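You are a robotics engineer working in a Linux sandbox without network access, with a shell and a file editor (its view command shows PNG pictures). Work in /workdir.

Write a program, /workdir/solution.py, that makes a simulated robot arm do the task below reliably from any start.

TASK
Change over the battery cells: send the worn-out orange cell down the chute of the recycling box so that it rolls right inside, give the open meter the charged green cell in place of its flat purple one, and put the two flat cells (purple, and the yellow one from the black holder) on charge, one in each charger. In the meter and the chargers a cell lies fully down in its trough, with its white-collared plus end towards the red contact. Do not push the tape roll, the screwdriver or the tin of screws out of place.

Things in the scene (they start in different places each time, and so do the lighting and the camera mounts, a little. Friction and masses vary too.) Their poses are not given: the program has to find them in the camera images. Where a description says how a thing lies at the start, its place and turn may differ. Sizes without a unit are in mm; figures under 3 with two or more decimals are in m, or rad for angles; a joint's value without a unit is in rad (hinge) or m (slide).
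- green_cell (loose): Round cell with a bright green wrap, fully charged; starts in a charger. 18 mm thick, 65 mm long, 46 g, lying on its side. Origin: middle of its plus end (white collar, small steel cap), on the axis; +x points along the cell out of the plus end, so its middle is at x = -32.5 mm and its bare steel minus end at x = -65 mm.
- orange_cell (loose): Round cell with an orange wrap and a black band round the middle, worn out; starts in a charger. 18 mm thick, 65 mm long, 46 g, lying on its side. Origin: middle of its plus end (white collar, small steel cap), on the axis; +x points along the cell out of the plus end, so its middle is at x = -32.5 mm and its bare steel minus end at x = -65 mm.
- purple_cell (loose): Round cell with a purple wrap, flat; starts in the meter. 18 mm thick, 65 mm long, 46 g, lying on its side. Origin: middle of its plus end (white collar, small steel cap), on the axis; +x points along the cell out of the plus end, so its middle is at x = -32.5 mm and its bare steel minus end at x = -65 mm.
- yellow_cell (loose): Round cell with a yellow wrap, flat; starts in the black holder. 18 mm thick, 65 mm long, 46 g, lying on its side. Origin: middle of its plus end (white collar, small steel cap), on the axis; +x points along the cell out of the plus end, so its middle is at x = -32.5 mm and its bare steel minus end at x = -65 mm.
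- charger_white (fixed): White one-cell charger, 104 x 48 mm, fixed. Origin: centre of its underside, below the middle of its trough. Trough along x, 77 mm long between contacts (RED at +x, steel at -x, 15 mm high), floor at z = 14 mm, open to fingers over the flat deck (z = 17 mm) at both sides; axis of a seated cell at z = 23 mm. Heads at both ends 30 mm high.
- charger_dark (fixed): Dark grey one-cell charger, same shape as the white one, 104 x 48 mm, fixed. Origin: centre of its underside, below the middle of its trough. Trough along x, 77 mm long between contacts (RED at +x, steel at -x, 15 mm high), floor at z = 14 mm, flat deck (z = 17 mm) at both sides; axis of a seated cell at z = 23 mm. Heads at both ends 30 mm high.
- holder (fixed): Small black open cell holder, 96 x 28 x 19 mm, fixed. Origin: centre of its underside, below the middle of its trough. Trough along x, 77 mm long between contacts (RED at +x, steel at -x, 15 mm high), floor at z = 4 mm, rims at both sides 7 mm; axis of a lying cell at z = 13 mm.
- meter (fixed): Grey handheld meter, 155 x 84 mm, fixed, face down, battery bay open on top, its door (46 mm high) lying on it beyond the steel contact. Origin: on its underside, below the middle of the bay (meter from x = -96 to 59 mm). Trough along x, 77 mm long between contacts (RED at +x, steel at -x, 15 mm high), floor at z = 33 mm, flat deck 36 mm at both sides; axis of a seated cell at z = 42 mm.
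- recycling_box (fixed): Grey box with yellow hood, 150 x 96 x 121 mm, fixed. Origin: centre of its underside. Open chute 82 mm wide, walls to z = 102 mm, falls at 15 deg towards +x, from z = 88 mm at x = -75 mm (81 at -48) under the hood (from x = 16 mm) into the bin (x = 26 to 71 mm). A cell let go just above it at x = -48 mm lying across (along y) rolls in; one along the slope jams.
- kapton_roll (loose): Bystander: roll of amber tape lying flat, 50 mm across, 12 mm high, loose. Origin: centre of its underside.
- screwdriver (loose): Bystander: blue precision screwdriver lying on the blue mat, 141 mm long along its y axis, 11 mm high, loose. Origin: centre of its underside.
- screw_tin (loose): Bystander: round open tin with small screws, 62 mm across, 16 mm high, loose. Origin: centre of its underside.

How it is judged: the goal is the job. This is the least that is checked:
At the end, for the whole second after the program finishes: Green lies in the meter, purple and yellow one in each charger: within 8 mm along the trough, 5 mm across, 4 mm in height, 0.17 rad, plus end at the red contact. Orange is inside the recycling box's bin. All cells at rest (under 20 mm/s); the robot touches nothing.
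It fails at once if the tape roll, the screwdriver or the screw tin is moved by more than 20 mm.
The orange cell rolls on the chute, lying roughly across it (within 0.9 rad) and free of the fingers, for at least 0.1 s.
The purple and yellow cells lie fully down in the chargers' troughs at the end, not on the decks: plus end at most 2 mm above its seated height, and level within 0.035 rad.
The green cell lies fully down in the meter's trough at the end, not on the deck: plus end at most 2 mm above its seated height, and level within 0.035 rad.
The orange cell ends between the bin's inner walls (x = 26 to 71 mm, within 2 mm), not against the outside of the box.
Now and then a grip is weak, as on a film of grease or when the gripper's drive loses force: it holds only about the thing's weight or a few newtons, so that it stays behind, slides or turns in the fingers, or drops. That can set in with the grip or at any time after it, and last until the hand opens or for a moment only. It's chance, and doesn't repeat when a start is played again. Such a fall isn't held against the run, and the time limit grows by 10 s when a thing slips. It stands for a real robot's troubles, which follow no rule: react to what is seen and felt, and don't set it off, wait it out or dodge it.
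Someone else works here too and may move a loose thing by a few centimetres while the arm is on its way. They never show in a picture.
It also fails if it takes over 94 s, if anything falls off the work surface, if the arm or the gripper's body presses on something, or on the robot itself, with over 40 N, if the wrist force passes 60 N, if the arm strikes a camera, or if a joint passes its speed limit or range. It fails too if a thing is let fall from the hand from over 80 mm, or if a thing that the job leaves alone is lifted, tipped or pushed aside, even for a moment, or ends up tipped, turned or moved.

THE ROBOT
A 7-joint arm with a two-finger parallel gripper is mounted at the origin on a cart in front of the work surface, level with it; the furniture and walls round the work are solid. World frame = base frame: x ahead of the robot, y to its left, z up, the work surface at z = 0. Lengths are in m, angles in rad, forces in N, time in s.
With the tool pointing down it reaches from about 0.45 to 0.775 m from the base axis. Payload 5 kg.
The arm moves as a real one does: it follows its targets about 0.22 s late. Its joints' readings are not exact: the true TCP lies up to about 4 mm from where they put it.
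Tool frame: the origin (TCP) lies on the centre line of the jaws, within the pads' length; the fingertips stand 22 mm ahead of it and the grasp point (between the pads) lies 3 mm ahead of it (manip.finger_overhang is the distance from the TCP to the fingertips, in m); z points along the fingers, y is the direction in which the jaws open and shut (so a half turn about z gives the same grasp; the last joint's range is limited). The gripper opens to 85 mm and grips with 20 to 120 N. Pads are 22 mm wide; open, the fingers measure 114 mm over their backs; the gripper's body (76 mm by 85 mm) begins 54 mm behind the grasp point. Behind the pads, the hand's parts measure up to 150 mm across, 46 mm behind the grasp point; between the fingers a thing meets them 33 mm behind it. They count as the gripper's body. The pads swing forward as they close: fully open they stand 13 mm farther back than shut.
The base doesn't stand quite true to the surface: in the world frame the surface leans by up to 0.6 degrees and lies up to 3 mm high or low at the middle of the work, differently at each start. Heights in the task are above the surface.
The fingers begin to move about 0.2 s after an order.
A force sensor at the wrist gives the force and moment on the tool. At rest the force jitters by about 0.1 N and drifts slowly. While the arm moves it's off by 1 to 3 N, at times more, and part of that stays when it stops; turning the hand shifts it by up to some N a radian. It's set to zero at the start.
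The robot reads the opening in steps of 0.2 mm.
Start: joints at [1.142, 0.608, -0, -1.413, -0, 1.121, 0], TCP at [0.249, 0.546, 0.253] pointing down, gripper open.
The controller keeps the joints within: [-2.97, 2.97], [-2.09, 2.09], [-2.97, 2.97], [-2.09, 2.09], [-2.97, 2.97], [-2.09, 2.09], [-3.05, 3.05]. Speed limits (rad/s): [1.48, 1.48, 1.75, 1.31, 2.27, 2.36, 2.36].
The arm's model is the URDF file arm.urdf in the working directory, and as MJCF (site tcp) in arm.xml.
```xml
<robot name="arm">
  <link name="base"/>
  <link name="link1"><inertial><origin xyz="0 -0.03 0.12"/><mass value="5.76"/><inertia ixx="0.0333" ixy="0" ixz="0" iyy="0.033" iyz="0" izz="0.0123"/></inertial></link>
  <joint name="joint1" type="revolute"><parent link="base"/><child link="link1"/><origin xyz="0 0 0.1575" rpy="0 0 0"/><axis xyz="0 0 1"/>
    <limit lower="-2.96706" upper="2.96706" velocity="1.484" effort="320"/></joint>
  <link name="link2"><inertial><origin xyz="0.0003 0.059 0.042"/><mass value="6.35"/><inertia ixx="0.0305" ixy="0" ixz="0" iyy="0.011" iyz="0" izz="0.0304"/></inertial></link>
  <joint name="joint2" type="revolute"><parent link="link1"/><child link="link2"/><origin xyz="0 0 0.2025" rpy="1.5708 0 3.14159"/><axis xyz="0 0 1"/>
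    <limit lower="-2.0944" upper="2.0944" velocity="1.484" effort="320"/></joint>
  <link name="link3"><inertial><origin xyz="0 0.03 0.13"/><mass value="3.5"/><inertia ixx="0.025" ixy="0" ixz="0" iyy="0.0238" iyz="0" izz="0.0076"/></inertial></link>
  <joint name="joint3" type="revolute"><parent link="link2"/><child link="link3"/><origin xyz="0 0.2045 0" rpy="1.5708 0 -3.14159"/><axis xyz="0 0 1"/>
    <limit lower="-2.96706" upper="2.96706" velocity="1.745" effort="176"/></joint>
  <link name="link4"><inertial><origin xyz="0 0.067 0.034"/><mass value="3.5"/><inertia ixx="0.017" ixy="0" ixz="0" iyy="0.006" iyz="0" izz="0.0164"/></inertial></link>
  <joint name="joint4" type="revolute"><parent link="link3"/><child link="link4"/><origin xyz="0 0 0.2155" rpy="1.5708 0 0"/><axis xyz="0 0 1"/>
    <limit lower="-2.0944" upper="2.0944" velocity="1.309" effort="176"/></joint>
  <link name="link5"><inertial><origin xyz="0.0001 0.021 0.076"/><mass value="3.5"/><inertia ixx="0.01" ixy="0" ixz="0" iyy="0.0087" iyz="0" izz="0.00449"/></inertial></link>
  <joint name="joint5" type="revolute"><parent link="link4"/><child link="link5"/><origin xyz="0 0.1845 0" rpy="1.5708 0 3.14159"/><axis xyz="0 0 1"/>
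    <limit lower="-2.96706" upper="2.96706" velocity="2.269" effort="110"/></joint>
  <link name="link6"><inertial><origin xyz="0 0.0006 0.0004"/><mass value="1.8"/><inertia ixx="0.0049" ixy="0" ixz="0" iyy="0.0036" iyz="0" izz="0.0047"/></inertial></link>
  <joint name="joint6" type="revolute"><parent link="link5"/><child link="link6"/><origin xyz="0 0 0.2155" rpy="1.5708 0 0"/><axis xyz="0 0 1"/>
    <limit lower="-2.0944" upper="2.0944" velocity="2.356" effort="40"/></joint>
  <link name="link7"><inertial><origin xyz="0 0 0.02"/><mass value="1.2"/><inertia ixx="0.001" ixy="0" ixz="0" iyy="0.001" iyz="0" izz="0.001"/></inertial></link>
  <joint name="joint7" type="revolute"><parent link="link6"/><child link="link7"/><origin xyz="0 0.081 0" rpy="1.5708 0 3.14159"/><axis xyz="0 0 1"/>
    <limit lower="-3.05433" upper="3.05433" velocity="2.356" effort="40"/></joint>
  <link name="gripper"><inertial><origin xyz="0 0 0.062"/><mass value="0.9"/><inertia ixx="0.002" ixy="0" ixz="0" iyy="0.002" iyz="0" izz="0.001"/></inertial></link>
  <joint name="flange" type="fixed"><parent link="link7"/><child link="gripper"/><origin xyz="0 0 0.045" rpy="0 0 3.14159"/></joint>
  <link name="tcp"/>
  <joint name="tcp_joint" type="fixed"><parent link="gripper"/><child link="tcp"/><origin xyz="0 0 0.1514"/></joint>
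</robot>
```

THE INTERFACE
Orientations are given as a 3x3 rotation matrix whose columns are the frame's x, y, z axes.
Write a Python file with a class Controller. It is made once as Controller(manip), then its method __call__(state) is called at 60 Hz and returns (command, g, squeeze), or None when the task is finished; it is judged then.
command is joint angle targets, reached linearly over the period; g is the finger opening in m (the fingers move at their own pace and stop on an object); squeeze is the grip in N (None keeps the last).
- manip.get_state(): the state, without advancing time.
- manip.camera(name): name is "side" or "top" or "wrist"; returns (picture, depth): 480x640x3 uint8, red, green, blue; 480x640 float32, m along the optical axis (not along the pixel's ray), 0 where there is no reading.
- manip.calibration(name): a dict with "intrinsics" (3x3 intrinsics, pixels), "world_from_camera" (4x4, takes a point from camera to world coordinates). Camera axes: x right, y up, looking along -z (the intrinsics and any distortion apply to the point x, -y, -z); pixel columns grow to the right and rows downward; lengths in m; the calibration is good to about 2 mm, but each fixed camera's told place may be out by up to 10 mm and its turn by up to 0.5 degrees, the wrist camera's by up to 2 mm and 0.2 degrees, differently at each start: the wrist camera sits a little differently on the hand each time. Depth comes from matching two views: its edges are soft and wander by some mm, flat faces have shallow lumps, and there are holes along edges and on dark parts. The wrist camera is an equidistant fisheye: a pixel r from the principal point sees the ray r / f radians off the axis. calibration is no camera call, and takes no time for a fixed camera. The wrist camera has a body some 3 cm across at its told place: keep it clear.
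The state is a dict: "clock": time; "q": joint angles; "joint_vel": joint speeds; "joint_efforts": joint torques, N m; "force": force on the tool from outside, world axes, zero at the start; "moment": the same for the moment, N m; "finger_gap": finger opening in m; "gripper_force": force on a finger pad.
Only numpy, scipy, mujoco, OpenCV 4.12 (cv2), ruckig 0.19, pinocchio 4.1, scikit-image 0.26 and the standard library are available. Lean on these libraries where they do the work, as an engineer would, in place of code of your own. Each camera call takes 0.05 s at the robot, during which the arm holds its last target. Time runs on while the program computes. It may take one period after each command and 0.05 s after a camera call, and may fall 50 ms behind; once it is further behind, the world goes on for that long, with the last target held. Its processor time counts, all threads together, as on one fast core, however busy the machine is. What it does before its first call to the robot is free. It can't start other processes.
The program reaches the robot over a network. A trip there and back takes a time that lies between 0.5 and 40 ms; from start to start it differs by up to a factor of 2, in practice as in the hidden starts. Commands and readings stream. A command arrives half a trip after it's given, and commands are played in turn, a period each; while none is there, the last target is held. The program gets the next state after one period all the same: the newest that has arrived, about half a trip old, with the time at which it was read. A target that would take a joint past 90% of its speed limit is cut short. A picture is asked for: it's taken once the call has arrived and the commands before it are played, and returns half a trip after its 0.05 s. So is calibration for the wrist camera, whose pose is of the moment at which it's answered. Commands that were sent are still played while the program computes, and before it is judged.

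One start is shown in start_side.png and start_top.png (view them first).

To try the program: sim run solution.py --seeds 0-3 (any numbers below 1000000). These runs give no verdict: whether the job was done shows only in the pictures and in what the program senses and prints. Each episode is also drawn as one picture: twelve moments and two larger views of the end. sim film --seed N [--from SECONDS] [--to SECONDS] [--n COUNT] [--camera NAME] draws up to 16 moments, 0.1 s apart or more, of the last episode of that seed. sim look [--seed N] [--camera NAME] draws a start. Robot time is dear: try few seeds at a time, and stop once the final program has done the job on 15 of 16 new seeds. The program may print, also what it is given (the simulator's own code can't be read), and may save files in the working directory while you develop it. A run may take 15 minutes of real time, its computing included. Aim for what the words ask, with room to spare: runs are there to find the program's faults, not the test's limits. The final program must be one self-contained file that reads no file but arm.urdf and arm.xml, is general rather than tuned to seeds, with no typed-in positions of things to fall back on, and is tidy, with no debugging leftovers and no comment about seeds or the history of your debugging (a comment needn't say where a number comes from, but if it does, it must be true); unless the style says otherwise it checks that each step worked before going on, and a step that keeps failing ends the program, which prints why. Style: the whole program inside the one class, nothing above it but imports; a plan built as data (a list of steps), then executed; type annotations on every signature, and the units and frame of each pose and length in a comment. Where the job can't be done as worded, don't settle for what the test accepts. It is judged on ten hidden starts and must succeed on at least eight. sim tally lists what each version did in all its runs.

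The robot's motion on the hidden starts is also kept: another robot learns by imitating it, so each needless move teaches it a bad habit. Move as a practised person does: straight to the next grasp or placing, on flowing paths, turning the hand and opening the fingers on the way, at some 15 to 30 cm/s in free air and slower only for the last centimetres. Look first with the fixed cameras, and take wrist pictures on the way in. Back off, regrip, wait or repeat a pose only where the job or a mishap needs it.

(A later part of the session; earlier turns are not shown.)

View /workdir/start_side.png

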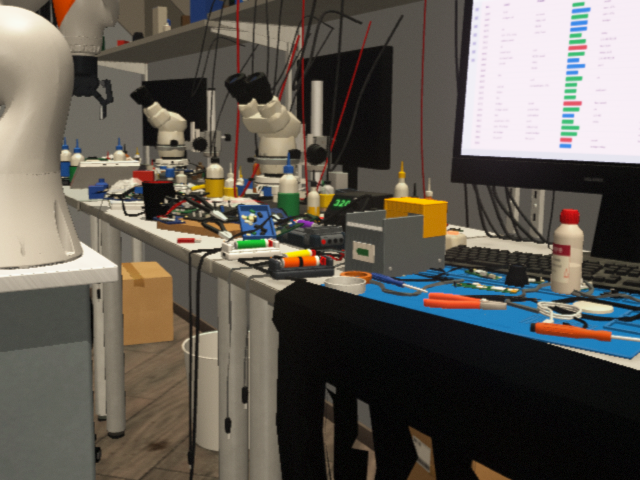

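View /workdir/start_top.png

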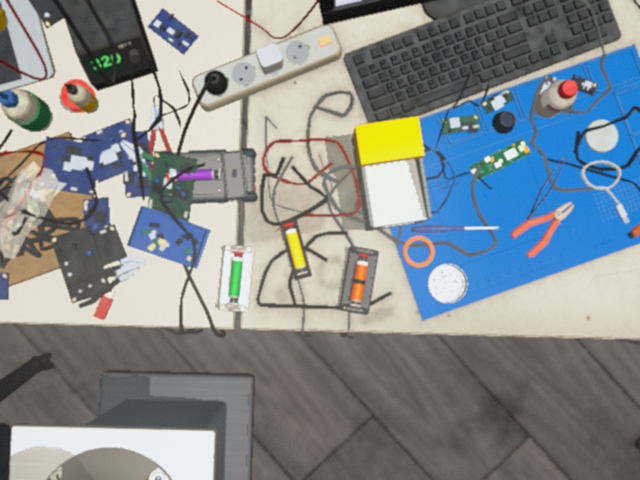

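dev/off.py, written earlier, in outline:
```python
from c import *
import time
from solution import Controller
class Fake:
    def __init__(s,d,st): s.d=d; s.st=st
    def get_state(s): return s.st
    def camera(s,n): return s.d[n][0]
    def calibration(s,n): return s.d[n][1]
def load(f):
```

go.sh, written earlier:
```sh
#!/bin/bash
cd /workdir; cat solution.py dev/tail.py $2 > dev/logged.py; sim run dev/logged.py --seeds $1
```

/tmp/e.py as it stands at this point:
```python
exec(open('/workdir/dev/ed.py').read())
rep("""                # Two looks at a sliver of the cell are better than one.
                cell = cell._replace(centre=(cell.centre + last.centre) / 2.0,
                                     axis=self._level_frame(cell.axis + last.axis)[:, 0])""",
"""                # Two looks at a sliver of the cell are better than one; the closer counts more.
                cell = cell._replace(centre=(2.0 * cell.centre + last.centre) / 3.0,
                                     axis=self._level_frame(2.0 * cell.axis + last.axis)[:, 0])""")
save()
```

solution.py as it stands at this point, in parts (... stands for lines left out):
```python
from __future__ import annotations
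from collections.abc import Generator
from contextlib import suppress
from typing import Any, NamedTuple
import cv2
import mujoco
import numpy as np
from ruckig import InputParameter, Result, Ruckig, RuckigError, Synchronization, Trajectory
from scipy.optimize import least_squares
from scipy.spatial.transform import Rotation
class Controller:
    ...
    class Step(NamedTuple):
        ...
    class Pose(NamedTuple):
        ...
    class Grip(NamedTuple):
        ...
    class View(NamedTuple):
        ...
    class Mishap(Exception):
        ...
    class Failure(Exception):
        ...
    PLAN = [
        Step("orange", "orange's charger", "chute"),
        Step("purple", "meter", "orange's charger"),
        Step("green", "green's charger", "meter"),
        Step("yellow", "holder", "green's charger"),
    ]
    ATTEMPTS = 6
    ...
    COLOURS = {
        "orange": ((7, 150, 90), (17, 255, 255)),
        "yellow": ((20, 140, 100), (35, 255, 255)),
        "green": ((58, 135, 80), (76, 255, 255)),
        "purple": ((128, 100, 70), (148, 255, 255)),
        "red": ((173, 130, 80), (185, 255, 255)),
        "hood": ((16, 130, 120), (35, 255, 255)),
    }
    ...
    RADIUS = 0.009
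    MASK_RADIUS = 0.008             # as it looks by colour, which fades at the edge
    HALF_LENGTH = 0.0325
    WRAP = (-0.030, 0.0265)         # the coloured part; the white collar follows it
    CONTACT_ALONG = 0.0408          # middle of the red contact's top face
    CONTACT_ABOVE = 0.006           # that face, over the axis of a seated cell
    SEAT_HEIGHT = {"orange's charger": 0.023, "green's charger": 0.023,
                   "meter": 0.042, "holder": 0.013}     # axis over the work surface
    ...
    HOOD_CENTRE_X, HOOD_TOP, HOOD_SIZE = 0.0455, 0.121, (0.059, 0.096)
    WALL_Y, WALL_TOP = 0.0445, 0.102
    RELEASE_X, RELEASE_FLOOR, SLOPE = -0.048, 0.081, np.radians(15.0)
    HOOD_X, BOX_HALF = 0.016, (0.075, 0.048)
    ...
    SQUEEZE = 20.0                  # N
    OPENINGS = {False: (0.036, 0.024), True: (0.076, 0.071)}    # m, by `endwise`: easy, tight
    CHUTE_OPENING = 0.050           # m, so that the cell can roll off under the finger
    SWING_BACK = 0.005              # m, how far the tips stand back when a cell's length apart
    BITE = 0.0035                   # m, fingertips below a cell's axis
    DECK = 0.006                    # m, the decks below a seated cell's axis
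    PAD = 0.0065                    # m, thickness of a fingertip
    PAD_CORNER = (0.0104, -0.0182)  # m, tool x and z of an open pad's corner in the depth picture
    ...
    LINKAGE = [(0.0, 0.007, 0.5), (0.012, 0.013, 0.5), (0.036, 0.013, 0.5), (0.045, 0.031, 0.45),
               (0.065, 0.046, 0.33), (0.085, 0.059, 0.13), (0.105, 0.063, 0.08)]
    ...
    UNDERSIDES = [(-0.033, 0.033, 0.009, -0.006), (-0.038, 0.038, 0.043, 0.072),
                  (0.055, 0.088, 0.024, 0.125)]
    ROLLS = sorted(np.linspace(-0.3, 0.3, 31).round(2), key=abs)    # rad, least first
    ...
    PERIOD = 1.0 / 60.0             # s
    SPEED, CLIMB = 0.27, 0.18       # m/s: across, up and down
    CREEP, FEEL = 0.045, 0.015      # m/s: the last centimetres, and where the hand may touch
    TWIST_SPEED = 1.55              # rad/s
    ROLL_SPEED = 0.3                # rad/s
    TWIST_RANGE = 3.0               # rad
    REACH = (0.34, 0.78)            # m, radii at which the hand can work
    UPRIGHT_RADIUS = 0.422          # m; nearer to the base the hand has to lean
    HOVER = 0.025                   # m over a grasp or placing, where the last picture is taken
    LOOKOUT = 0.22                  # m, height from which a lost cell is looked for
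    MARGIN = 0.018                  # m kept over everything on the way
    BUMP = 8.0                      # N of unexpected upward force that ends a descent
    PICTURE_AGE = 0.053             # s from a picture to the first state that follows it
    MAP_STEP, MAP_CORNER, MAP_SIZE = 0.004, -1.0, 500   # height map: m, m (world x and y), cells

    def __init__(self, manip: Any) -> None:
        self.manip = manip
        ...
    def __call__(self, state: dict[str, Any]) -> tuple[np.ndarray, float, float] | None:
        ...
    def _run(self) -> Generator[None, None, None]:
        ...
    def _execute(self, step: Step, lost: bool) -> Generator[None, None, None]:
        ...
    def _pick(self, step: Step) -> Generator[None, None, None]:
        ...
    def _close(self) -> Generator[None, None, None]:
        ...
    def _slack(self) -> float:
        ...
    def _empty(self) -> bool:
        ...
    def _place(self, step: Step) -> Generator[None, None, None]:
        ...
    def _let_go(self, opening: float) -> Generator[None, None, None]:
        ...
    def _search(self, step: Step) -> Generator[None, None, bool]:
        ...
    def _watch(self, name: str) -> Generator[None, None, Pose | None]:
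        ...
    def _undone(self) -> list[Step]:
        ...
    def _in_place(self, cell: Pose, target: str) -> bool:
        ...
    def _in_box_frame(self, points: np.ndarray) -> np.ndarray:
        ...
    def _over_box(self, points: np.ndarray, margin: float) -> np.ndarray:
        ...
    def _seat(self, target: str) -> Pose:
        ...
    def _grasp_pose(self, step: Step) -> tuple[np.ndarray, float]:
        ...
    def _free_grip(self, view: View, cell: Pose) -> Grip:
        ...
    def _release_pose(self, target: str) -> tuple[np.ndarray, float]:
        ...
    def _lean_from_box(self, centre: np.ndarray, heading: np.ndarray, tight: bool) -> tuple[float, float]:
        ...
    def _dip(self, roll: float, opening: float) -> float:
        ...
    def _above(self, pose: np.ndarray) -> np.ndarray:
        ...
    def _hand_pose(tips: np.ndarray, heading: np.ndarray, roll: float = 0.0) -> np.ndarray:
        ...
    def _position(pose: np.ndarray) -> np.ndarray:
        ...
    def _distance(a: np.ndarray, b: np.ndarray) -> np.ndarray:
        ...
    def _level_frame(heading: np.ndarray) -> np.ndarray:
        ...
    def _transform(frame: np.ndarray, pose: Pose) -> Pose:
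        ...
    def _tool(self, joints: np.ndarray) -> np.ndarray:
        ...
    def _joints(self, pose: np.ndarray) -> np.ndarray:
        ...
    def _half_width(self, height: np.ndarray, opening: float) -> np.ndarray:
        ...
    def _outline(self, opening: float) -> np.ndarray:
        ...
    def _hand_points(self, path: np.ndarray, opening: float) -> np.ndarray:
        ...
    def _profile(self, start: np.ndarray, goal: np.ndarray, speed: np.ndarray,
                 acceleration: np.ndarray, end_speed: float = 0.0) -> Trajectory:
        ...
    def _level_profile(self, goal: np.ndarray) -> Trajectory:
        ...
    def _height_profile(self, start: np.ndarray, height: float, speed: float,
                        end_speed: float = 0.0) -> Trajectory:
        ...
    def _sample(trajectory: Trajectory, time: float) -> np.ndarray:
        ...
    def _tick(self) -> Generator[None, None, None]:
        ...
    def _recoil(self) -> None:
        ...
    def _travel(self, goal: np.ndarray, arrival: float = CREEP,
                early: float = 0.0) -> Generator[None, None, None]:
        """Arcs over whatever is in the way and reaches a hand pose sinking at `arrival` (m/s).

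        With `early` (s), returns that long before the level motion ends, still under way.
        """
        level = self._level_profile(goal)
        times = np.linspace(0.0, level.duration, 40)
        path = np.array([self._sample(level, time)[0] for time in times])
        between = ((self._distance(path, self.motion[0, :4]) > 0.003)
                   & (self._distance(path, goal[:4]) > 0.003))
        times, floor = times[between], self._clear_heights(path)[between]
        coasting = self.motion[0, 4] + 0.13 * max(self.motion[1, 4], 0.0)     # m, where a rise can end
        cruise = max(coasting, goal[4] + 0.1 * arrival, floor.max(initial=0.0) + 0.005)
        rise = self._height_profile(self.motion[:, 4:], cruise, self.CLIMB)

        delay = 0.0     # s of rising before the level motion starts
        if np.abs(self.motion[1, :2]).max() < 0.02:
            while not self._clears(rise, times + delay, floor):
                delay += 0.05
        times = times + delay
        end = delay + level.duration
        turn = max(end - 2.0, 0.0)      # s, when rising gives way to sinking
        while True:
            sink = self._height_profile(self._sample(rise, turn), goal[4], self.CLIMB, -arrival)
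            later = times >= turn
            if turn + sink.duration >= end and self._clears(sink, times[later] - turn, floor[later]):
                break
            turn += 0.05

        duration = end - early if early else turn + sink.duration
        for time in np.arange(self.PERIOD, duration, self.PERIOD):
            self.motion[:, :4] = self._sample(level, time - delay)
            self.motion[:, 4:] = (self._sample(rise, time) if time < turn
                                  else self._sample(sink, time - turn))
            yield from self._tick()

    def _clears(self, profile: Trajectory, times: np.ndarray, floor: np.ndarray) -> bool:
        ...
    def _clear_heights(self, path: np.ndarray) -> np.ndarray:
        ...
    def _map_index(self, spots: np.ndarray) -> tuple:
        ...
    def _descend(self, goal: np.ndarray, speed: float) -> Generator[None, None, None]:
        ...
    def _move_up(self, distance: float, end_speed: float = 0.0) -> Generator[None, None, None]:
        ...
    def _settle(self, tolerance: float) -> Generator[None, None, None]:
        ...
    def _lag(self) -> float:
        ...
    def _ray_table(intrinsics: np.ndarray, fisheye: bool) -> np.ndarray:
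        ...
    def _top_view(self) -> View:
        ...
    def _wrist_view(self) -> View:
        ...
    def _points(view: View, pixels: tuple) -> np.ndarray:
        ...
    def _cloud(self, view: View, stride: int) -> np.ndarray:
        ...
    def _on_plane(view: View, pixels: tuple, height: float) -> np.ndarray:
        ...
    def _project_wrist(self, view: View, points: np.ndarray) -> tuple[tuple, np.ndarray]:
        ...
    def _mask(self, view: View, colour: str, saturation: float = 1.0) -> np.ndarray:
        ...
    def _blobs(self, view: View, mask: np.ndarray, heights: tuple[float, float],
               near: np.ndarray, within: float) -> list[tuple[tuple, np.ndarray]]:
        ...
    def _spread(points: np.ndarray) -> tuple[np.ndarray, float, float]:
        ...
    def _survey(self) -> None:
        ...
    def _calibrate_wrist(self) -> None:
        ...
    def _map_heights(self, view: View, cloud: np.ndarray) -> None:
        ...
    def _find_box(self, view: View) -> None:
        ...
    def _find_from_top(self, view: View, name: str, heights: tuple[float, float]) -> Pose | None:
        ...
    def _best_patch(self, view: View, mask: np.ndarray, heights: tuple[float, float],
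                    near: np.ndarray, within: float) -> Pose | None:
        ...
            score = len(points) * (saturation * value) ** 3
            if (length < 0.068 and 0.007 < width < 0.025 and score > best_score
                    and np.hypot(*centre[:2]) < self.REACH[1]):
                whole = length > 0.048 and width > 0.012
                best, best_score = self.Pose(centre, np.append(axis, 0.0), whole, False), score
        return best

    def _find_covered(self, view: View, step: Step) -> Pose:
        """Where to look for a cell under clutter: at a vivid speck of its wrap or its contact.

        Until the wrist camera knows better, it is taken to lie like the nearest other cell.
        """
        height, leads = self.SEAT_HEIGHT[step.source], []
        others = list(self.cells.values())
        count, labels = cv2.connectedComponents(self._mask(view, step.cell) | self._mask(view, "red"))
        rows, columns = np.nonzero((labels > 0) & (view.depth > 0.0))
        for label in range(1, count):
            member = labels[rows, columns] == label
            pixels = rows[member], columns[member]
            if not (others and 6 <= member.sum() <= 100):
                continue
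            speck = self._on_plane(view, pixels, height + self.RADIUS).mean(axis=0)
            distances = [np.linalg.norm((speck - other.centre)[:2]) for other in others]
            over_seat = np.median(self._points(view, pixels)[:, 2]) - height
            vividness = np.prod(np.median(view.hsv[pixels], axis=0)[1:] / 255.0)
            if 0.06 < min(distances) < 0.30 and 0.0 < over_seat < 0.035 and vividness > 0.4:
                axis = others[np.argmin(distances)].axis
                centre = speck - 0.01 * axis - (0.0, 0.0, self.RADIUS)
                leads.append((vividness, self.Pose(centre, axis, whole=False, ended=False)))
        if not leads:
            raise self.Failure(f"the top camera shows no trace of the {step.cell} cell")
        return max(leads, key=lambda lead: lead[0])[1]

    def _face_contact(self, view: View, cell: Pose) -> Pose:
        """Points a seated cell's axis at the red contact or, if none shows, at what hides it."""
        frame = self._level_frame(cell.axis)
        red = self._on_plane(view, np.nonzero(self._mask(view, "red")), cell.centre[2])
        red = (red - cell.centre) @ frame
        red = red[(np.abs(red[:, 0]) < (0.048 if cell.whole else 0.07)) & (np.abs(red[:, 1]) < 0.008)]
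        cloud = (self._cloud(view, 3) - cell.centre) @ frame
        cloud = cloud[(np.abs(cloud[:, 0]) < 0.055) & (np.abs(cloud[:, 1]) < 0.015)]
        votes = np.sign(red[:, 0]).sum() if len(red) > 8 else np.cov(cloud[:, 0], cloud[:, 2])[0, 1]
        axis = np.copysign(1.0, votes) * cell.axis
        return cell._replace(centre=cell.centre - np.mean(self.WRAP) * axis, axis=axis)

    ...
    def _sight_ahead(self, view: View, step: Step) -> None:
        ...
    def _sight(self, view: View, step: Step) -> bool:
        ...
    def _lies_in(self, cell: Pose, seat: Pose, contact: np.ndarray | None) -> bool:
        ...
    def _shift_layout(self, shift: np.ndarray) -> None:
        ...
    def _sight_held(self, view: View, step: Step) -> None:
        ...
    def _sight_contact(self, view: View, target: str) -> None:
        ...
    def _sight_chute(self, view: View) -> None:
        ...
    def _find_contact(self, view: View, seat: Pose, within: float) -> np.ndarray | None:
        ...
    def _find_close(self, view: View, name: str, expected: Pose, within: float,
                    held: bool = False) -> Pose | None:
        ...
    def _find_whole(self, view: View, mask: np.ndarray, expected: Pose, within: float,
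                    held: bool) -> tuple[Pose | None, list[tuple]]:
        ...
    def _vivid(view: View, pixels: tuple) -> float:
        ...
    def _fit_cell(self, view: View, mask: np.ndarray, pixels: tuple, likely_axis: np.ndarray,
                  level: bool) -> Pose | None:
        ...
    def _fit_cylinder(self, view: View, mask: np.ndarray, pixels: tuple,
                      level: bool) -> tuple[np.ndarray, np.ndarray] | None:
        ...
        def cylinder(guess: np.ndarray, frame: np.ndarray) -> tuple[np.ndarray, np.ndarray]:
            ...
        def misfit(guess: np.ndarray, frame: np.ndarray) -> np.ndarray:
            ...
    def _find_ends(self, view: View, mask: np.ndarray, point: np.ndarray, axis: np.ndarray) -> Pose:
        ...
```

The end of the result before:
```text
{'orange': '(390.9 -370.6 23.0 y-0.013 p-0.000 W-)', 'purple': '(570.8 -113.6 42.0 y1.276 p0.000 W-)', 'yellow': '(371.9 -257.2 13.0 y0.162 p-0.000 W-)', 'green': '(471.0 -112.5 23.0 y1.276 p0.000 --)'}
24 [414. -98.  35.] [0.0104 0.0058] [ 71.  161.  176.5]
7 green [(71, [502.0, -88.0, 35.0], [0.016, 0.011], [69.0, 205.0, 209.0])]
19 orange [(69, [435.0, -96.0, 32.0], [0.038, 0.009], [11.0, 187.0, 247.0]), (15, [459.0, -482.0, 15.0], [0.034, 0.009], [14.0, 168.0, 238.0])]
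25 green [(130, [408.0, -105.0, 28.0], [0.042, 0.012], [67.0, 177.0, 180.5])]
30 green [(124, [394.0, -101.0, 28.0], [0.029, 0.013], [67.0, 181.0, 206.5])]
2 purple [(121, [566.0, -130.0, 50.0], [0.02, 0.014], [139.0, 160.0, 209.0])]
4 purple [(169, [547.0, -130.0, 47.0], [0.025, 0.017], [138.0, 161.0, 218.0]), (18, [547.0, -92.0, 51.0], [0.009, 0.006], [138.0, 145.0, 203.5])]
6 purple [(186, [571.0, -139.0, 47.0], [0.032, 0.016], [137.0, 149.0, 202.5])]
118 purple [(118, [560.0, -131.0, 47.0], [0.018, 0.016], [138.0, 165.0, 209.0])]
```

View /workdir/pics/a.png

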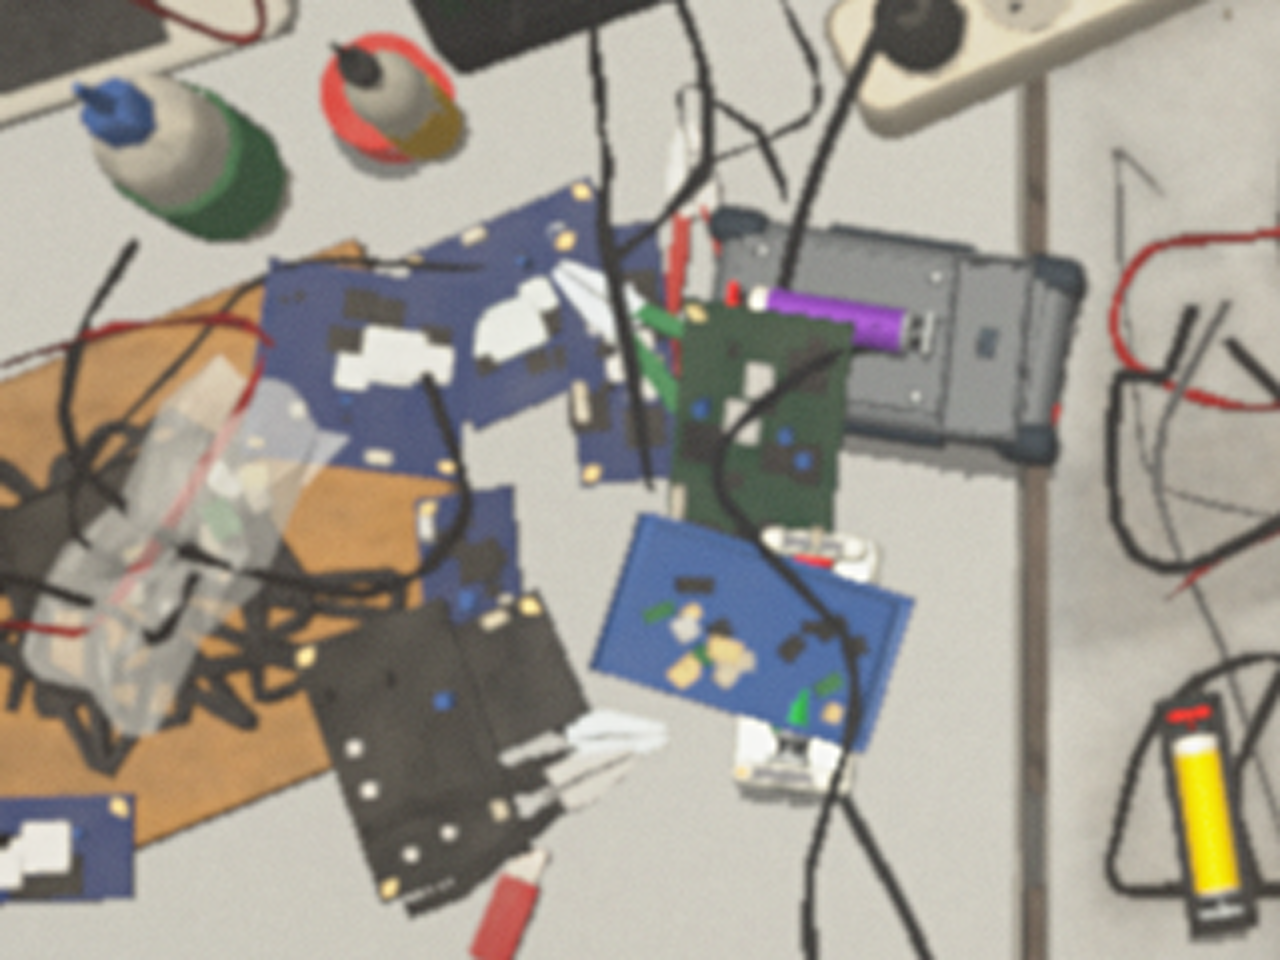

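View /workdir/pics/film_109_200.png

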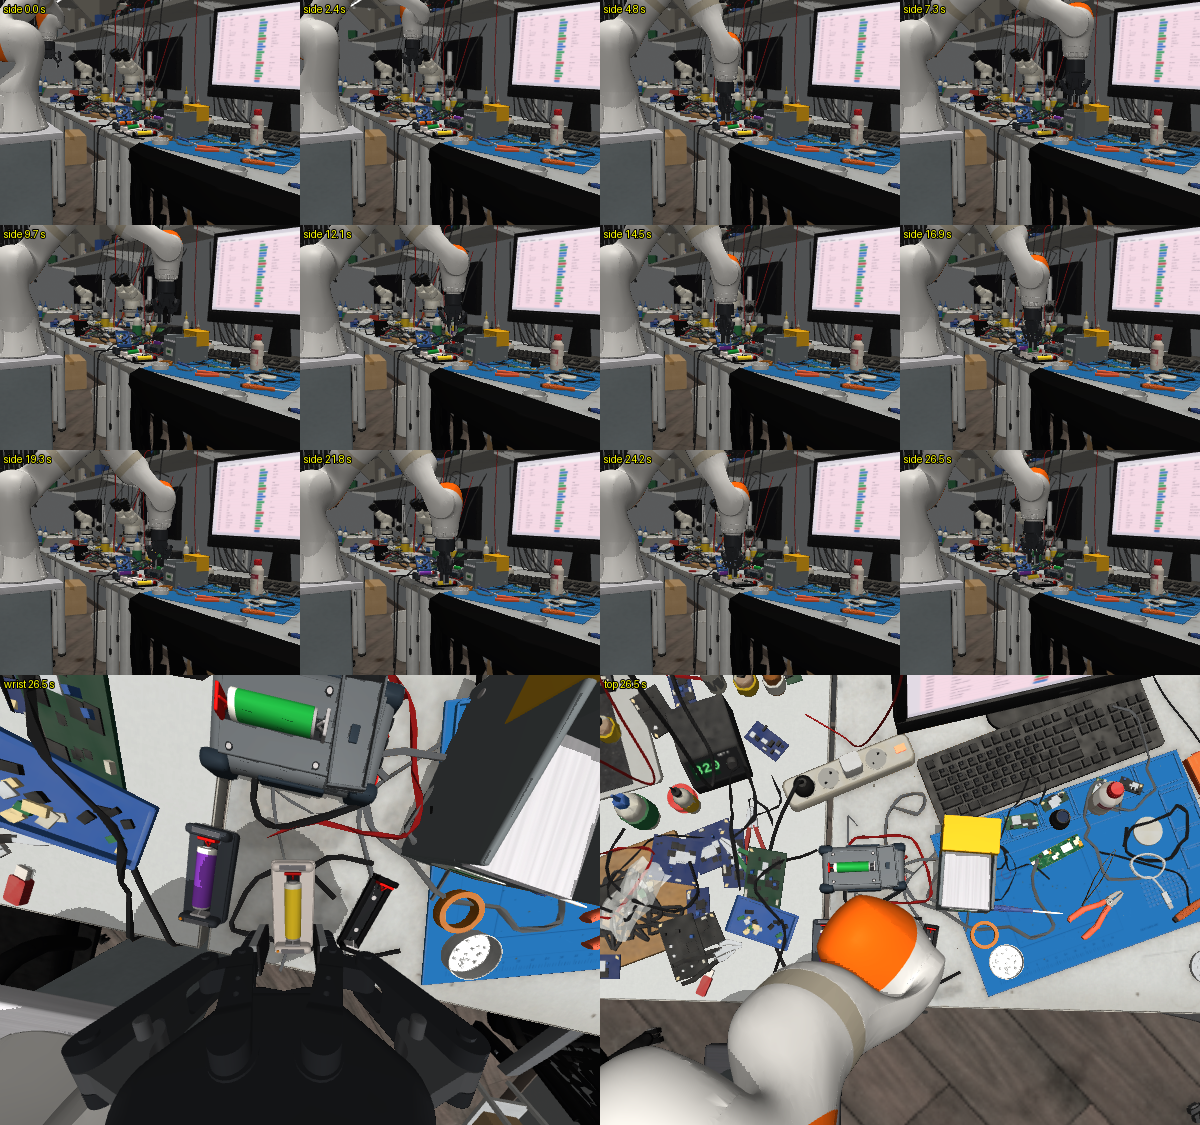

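```bash
cd /workdir && python - <<'E'
import sys; sys.path.insert(0,'dev')
from off import *
rows=[]
for s in (224,201,105,7,0,1,2,3):
    c,d=load(f'data/start{s}.pkl'); c._survey()
    H=c.heights[300:460,100:420][::-1,::-1]
    im=cv2.applyColorMap(np.clip(H/0.5*255,0,255).astype('u1'),cv2.COLORMAP_TURBO); im=cv2.resize(im,None,fx=2,fy=2,interpolation=0)
    for p in c.cells.values():
        i,j=c._map_index(p.centre[:2]); cv2.circle(im,(int(419-j)*2,int(459-i)*2),4,(255,255,255),-1)
    rows.append(im)
    if s==224:
        cl=c._cloud(c._top_view(),2); k=cl[(cl[:,2]>.13)&(cl[:,0]>.3)&(cl[:,0]<.7)&(cl[:,1]>-.2)&(cl[:,1]<.1)]; print((k*1e3).round()[::max(1,len(k)//30)]); print(c.top_camera[:3,3])
cv2.imwrite('pics/a.png',np.vstack([np.hstack(rows[i:i+2]) for i in range(0,8,2)]))
E
sim film --seed 224 --from 14.5 --to 18.6 --n 12 --camera side
```

View /workdir/pics/a.png

```text
[[700.  -9. 133.]
 [697.  -6. 131.]
 [696.  -9. 133.]]
[ 0.3509 -0.3218  1.3695]
picture: /workdir/pics/part_4_224.png
```

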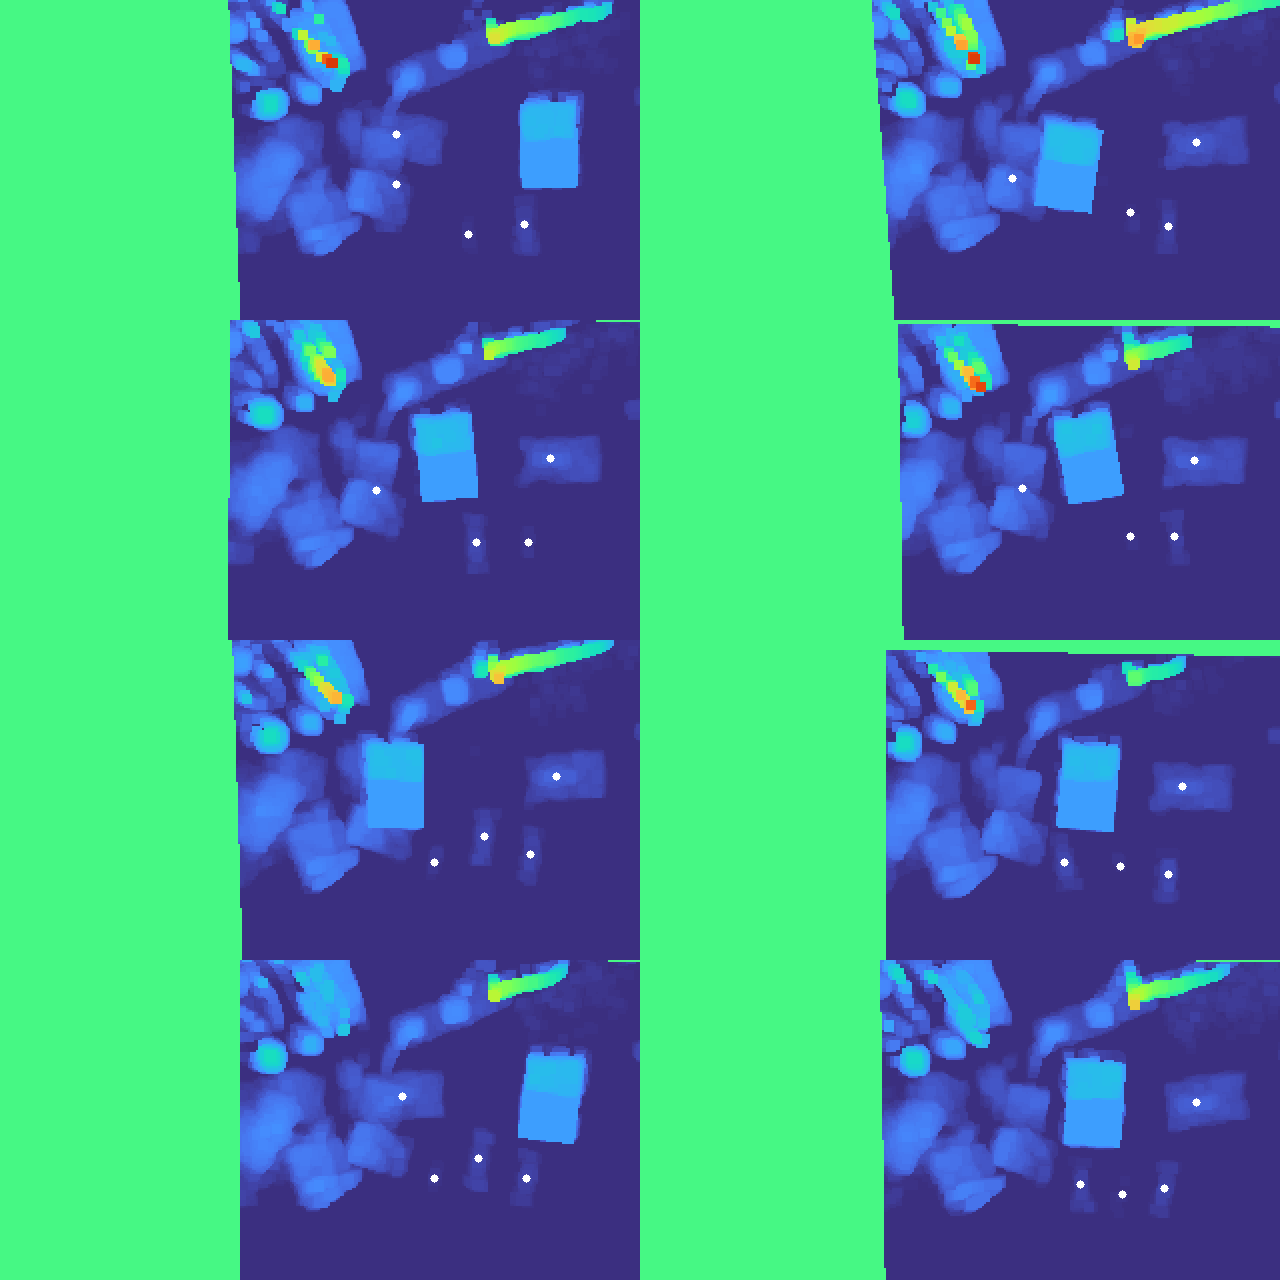

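View /workdir/pics/part_4_224.png

```bash
cd /workdir && dev/go.sh 224
```

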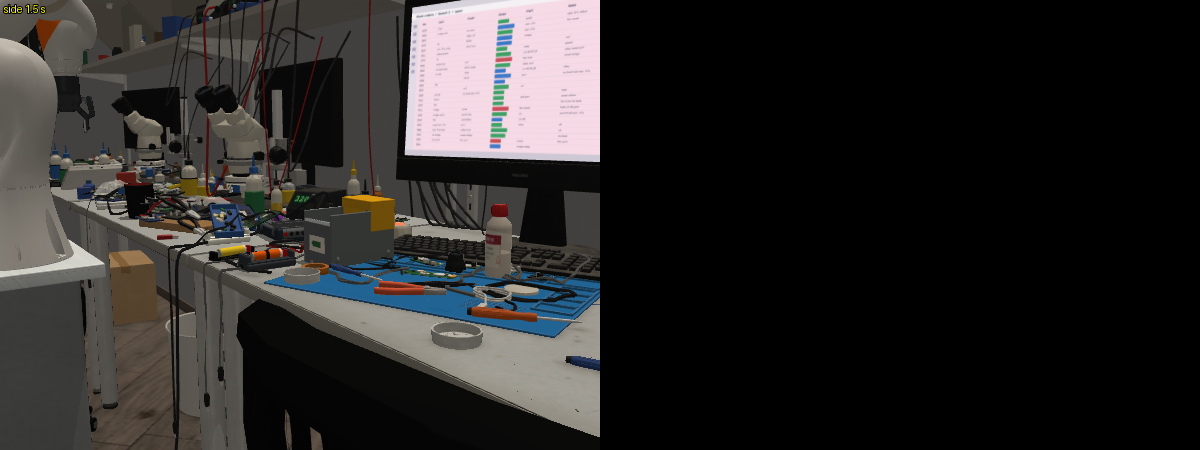

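```text
seed 224: stopped at 18.65 s: the arm or the gripper's body pressed on something with over 40 N (arm wrist2 on hutch_2_c0) (18.65 s, 0.1 s of it while the program computed)
  peaks (forces smoothed over 0.04 s; joint_speed as a share of its limit): {'wrist_N': 6.18, 'joint_speed': 0.65}
  printed:
    4.35 #1 orange  (398.1 -373.6 22.0 y0.017 p-0.000 -E)
    4.35 #1 purple  (575.1 -110.8 39.2 y1.415 p-0.000 -E)
    4.35 #1 yellow  (379.2 -259.3 12.7 y0.176 p-0.000 -E)
    4.97 #2 orange  (397.8 -373.1 21.8 y-0.007 p-0.007 WE)
    7.87 #3 orange held None
    7.87    chute [ 0.  -0.6 -0.9]
    9.43 #4 orange  None
    11.23 #5 purple  (576.8 -111.8 39.3 y1.413 p-0.003 WE)
    14.51 #6 purple held (0.4 0.0 -3.0 y0.002 p-0.003 WE)
    14.51    seat (397.8 -373.1 21.8 y-0.007 p0.000 WE) -> (398.1 -373.0 21.8 y-0.000 p0.000 WE)
    15.97 #7 purple  (397.9 -373.1 21.9 y0.004 p-0.008 WE)
    18.22 #8 green  None
seed 224 drawn, picture: /workdir/pics/film_138_224.png
1 run
```

```bash
cd /workdir && python - <<'E'
import sys; sys.path.insert(0,'dev')
from off import *
c,d=load('data/start224.pkl'); c._survey()
c._shift_layout(np.array([.007,-.002,-.001]))
c.motion[0]=c._hand_pose(np.array([.398,-.373,.05]),np.array([1.,0,0])); c.motion[1,4]=.108
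aim,op=c._grasp_pose(c.PLAN[2]); print(c.motion[0],aim,op)
for i,_ in enumerate(c._travel(c._above(aim),early=.45)):
    if i%10==0: print(i,c.motion[0].round(3),c._joints(c.motion[0]).round(2))
print(c.motion.round(3))
print('second'); 
for i,_ in enumerate(c._travel(c._above(aim))):
    if i%5==0: print(i,c.motion[0].round(3),c._joints(c.motion[0]).round(2))
E
```

```bash
cd /workdir && sim film --seed 224 --from 15.8 --to 18.65 --n 12 --camera side
```

```text
[ 0.5455 -0.753  -0.753   0.      0.05  ] [ 0.4915 -0.235  -1.5112  0.      0.0185] 0.036
0 [ 0.545 -0.753 -0.753  0.     0.052] [-0.75  0.77  0.   -1.69 -0.    0.68 -0.75]
10 [ 0.544 -0.741 -0.771  0.     0.072] [-0.74  0.73  0.   -1.69 -0.    0.72 -0.77]
20 [ 0.539 -0.691 -0.844  0.     0.083] [-0.69  0.7   0.   -1.71  0.    0.73 -0.84]
30 [ 0.531 -0.612 -0.96   0.     0.083] [-0.61  0.69  0.   -1.73  0.    0.72 -0.96]
40 [ 0.522 -0.531 -1.078  0.     0.083] [-0.53  0.68  0.   -1.76  0.    0.7  -1.08]
50 [ 0.514 -0.45  -1.197  0.     0.083] [-0.45  0.66  0.   -1.79  0.    0.69 -1.2 ]
60 [ 0.505 -0.369 -1.316  0.     0.083] [-0.37  0.65  0.   -1.81  0.    0.68 -1.32]
[[ 0.503 -0.344 -1.351  0.     0.083]
 [-0.051  0.486 -0.712  0.     0.   ]
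 [ 0.002 -0.016  0.024  0.     0.   ]]
second
0 [ 0.502 -0.336 -1.363  0.     0.083] [-0.34  0.65  0.   -1.82  0.    0.67 -1.36]
5 [ 0.499 -0.297 -1.415  0.     0.083] [-0.3   0.64  0.   -1.83  0.    0.67 -1.42]
10 [ 0.497 -0.266 -1.451  0.     0.083] [-0.27  0.64  0.   -1.84  0.    0.66 -1.45]
15 [ 0.494 -0.246 -1.482  0.     0.082] [-0.25  0.64  0.   -1.85  0.    0.66 -1.48]
20 [ 0.492 -0.236 -1.507  0.     0.075] [-0.24  0.65  0.   -1.85  0.    0.64 -1.51]
25 [ 0.492 -0.235 -1.511  0.     0.065] [-0.24  0.67  0.   -1.86  0.    0.62 -1.51]
30 [ 0.492 -0.235 -1.511  0.     0.054] [-0.24  0.69  0.   -1.86  0.    0.6  -1.51]
35 [ 0.492 -0.235 -1.511  0.     0.047] [-0.24  0.7   0.   -1.86 -0.    0.58 -1.51]
```

```text
picture: /workdir/pics/part_5_224.png
```

View /workdir/pics/part_5_224.png

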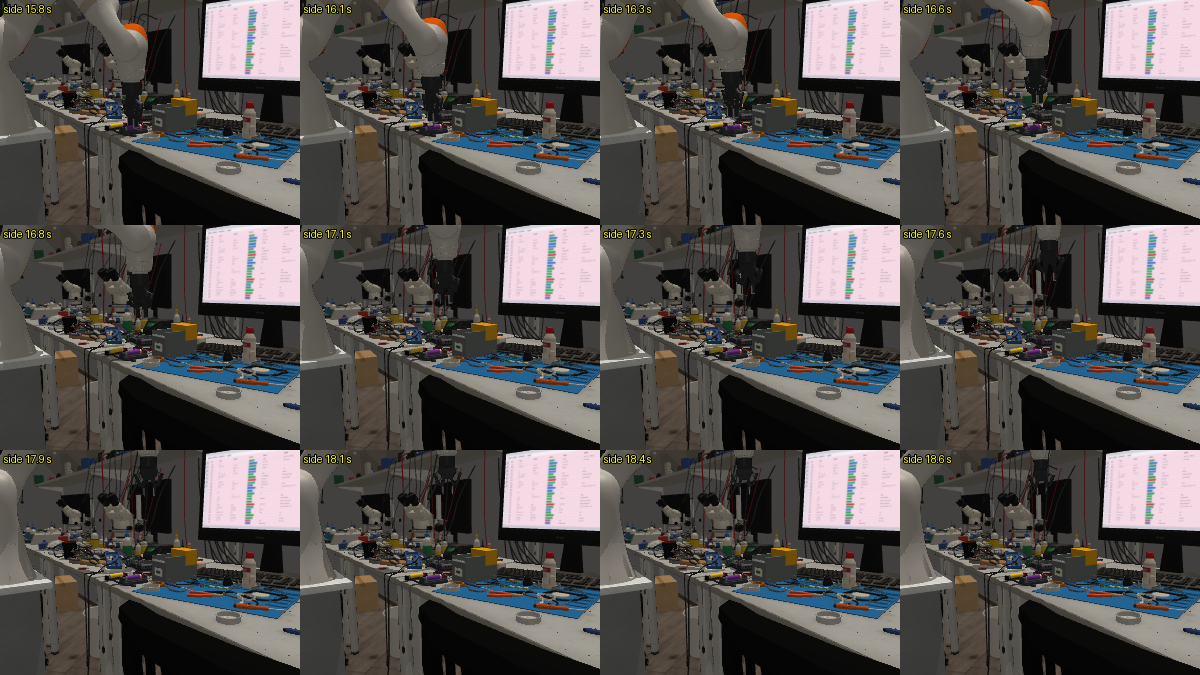

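```bash
cd /workdir && cat > /tmp/e.py <<'E'
exec(open('/workdir/dev/ed.py').read())
between("    def _find_covered(","    def _face_contact(",'''    def _find_covered(self, view: View, step: Step) -> Pose:
        """Where to look for a cell under clutter: at a vivid speck of its wrap or its contact.

        Until the wrist camera knows better, it is taken to lie like the cell in the most
        similar trough.
        """
        height, leads = self.SEAT_HEIGHT[step.source], []
        like = min(self.seats.values(), key=lambda seat: abs(seat.centre[2] - height), default=None)
        for colour in (step.cell, "red") if like else ():
            count, labels = cv2.connectedComponents(self._mask(view, colour))
            rows, columns = np.nonzero((labels > 0) & (view.depth > 0.0))
            for member in labels[rows, columns] == np.arange(1, count)[:, None]:
                if member.sum() < 6:
                    continue
                pixels = rows[member], columns[member]
                speck = self._on_plane(view, pixels, height + self.RADIUS)
                centre = speck.mean(axis=0) - 0.01 * like.axis - (0.0, 0.0, self.RADIUS)
                _, length, width = self._spread(speck[:, :2])
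                vividness = np.prod(np.median(view.hsv[pixels], axis=0)[1:] / 255.0)
                if (vividness > 0.38 and length < 0.02 and width < 0.008
                        and 0.0 < np.median(self._points(view, pixels)[:, 2]) - height < 0.035
                        and np.linalg.norm(centre - like.centre) < 0.35
                        and all(np.linalg.norm(centre - seat.centre) > 0.07 for seat in self.seats.values())):
                    leads.append((colour == step.cell, vividness, tuple(centre)))
        if not leads:
            raise self.Failure(f"the top camera shows no trace of the {step.cell} cell")
        return self.Pose(np.array(max(leads)[2]), like.axis, whole=False, ended=False)

''')
rep("""    MARGIN = 0.018 ""","""    CEILING = 0.26                  # m; higher than this the arm might meet the shelves
    MARGIN = 0.018 """)
rep("""        coasting = self.motion""","""        if floor.max(initial=0.0) > self.CEILING:
            raise self.Failure("something tall is in the way")
        coasting = self.motion""")
save()
E
python /tmp/e.py; awk 'length>110' solution.py; cat > dev/v21.py <<'E'
from off import *
import glob,re
seeds=sorted(int(re.findall(r'\d+',f)[0]) for f in glob.glob('data/start*.pkl'))
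for s in seeds:
    c,d=load(f'data/start{s}.pkl'); c._survey(); v=c._top_view(); out=[]
    for st in (c.PLAN[0],c.PLAN[2]):
        true=c.seats.pop(st.source)
        if not true.whole:
            try: out.append('TRUE %s %s -> %s'%(st.cell,ps(true),ps(c._find_covered(v,st))))
            except c.Failure as e: out.append('TRUE none')
        # blank the true cell out and see what else would be taken for it
        px=np.nonzero(np.ones((480,640))); P=c._on_plane(v,px,.03); hsv=v.hsv.copy(); hsv.reshape(-1,3)[np.linalg.norm((P-true.centre)[:,:2],axis=1)<.075]=0
        try: out.append('false %s %s'%(st.cell,(c._find_covered(v._replace(hsv=hsv),st).centre[:2]*1e3).round()))
        except c.Failure: pass
        c.seats[st.source]=true
    if out: print(s,out)
print(len(seeds))
E
python dev/v21.py
```

```text
7 ['false orange [574. 127.]', 'TRUE none']
10 ['false orange [642.  71.]', 'false green [ 503. -374.]']
14 ['false orange [635.  73.]']
16 ['false orange [537. 114.]']
19 ['TRUE orange (436.8 -96.3 23.0 y-0.052 p-0.000 --) -> (440.7 -95.3 23.0 y-0.229 p-0.000 --)', 'false orange [ 505. -362.]', 'false green [ 504. -364.]']
22 ['false orange [ 500. -381.]', 'false green [ 500. -382.]']
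25 ['false orange [561. 126.]', 'TRUE green (409.6 -105.0 23.0 y-0.141 p-0.000 --) -> (491.8 -380.8 23.0 y0.141 p-0.000 --)', 'false green [ 492. -381.]']
28 ['false orange [566. 139.]']
29 ['false orange [534. 124.]']
30 ['TRUE green (395.3 -101.4 23.0 y-0.170 p-0.000 --) -> (400.8 -102.9 23.0 y-0.286 p-0.000 --)']
101 ['false orange [666.  45.]', 'false green [ 502. -376.]']
105 ['false orange [584. 142.]', 'TRUE green (499.0 -73.2 23.0 y0.007 p-0.000 --) -> (499.0 -73.2 23.0 y0.007 p-0.000 --)']
107 ['false green [ 508. -386.]']
114 ['false orange [ 515. -292.]', 'false green [ 515. -293.]']
122 ['false orange [ 495. -381.]', 'false green [ 495. -380.]']
124 ['false orange [582. 120.]']
126 ['false orange [602. -55.]', 'false green [543. 119.]']
129 ['false green [ 496. -376.]']
137 ['false orange [ 491. -371.]', 'false green [ 491. -370.]']
201 ['false orange [573. 136.]', 'TRUE green (483.5 -65.3 23.0 y-0.066 p-0.000 --) -> (483.5 -65.3 23.0 y-0.066 p-0.000 --)']
224 ['false orange [656.  51.]', 'TRUE green (404.3 -97.1 23.0 y-0.013 p-0.000 --) -> (404.3 -97.1 23.0 y-0.013 p-0.000 --)']
75
```

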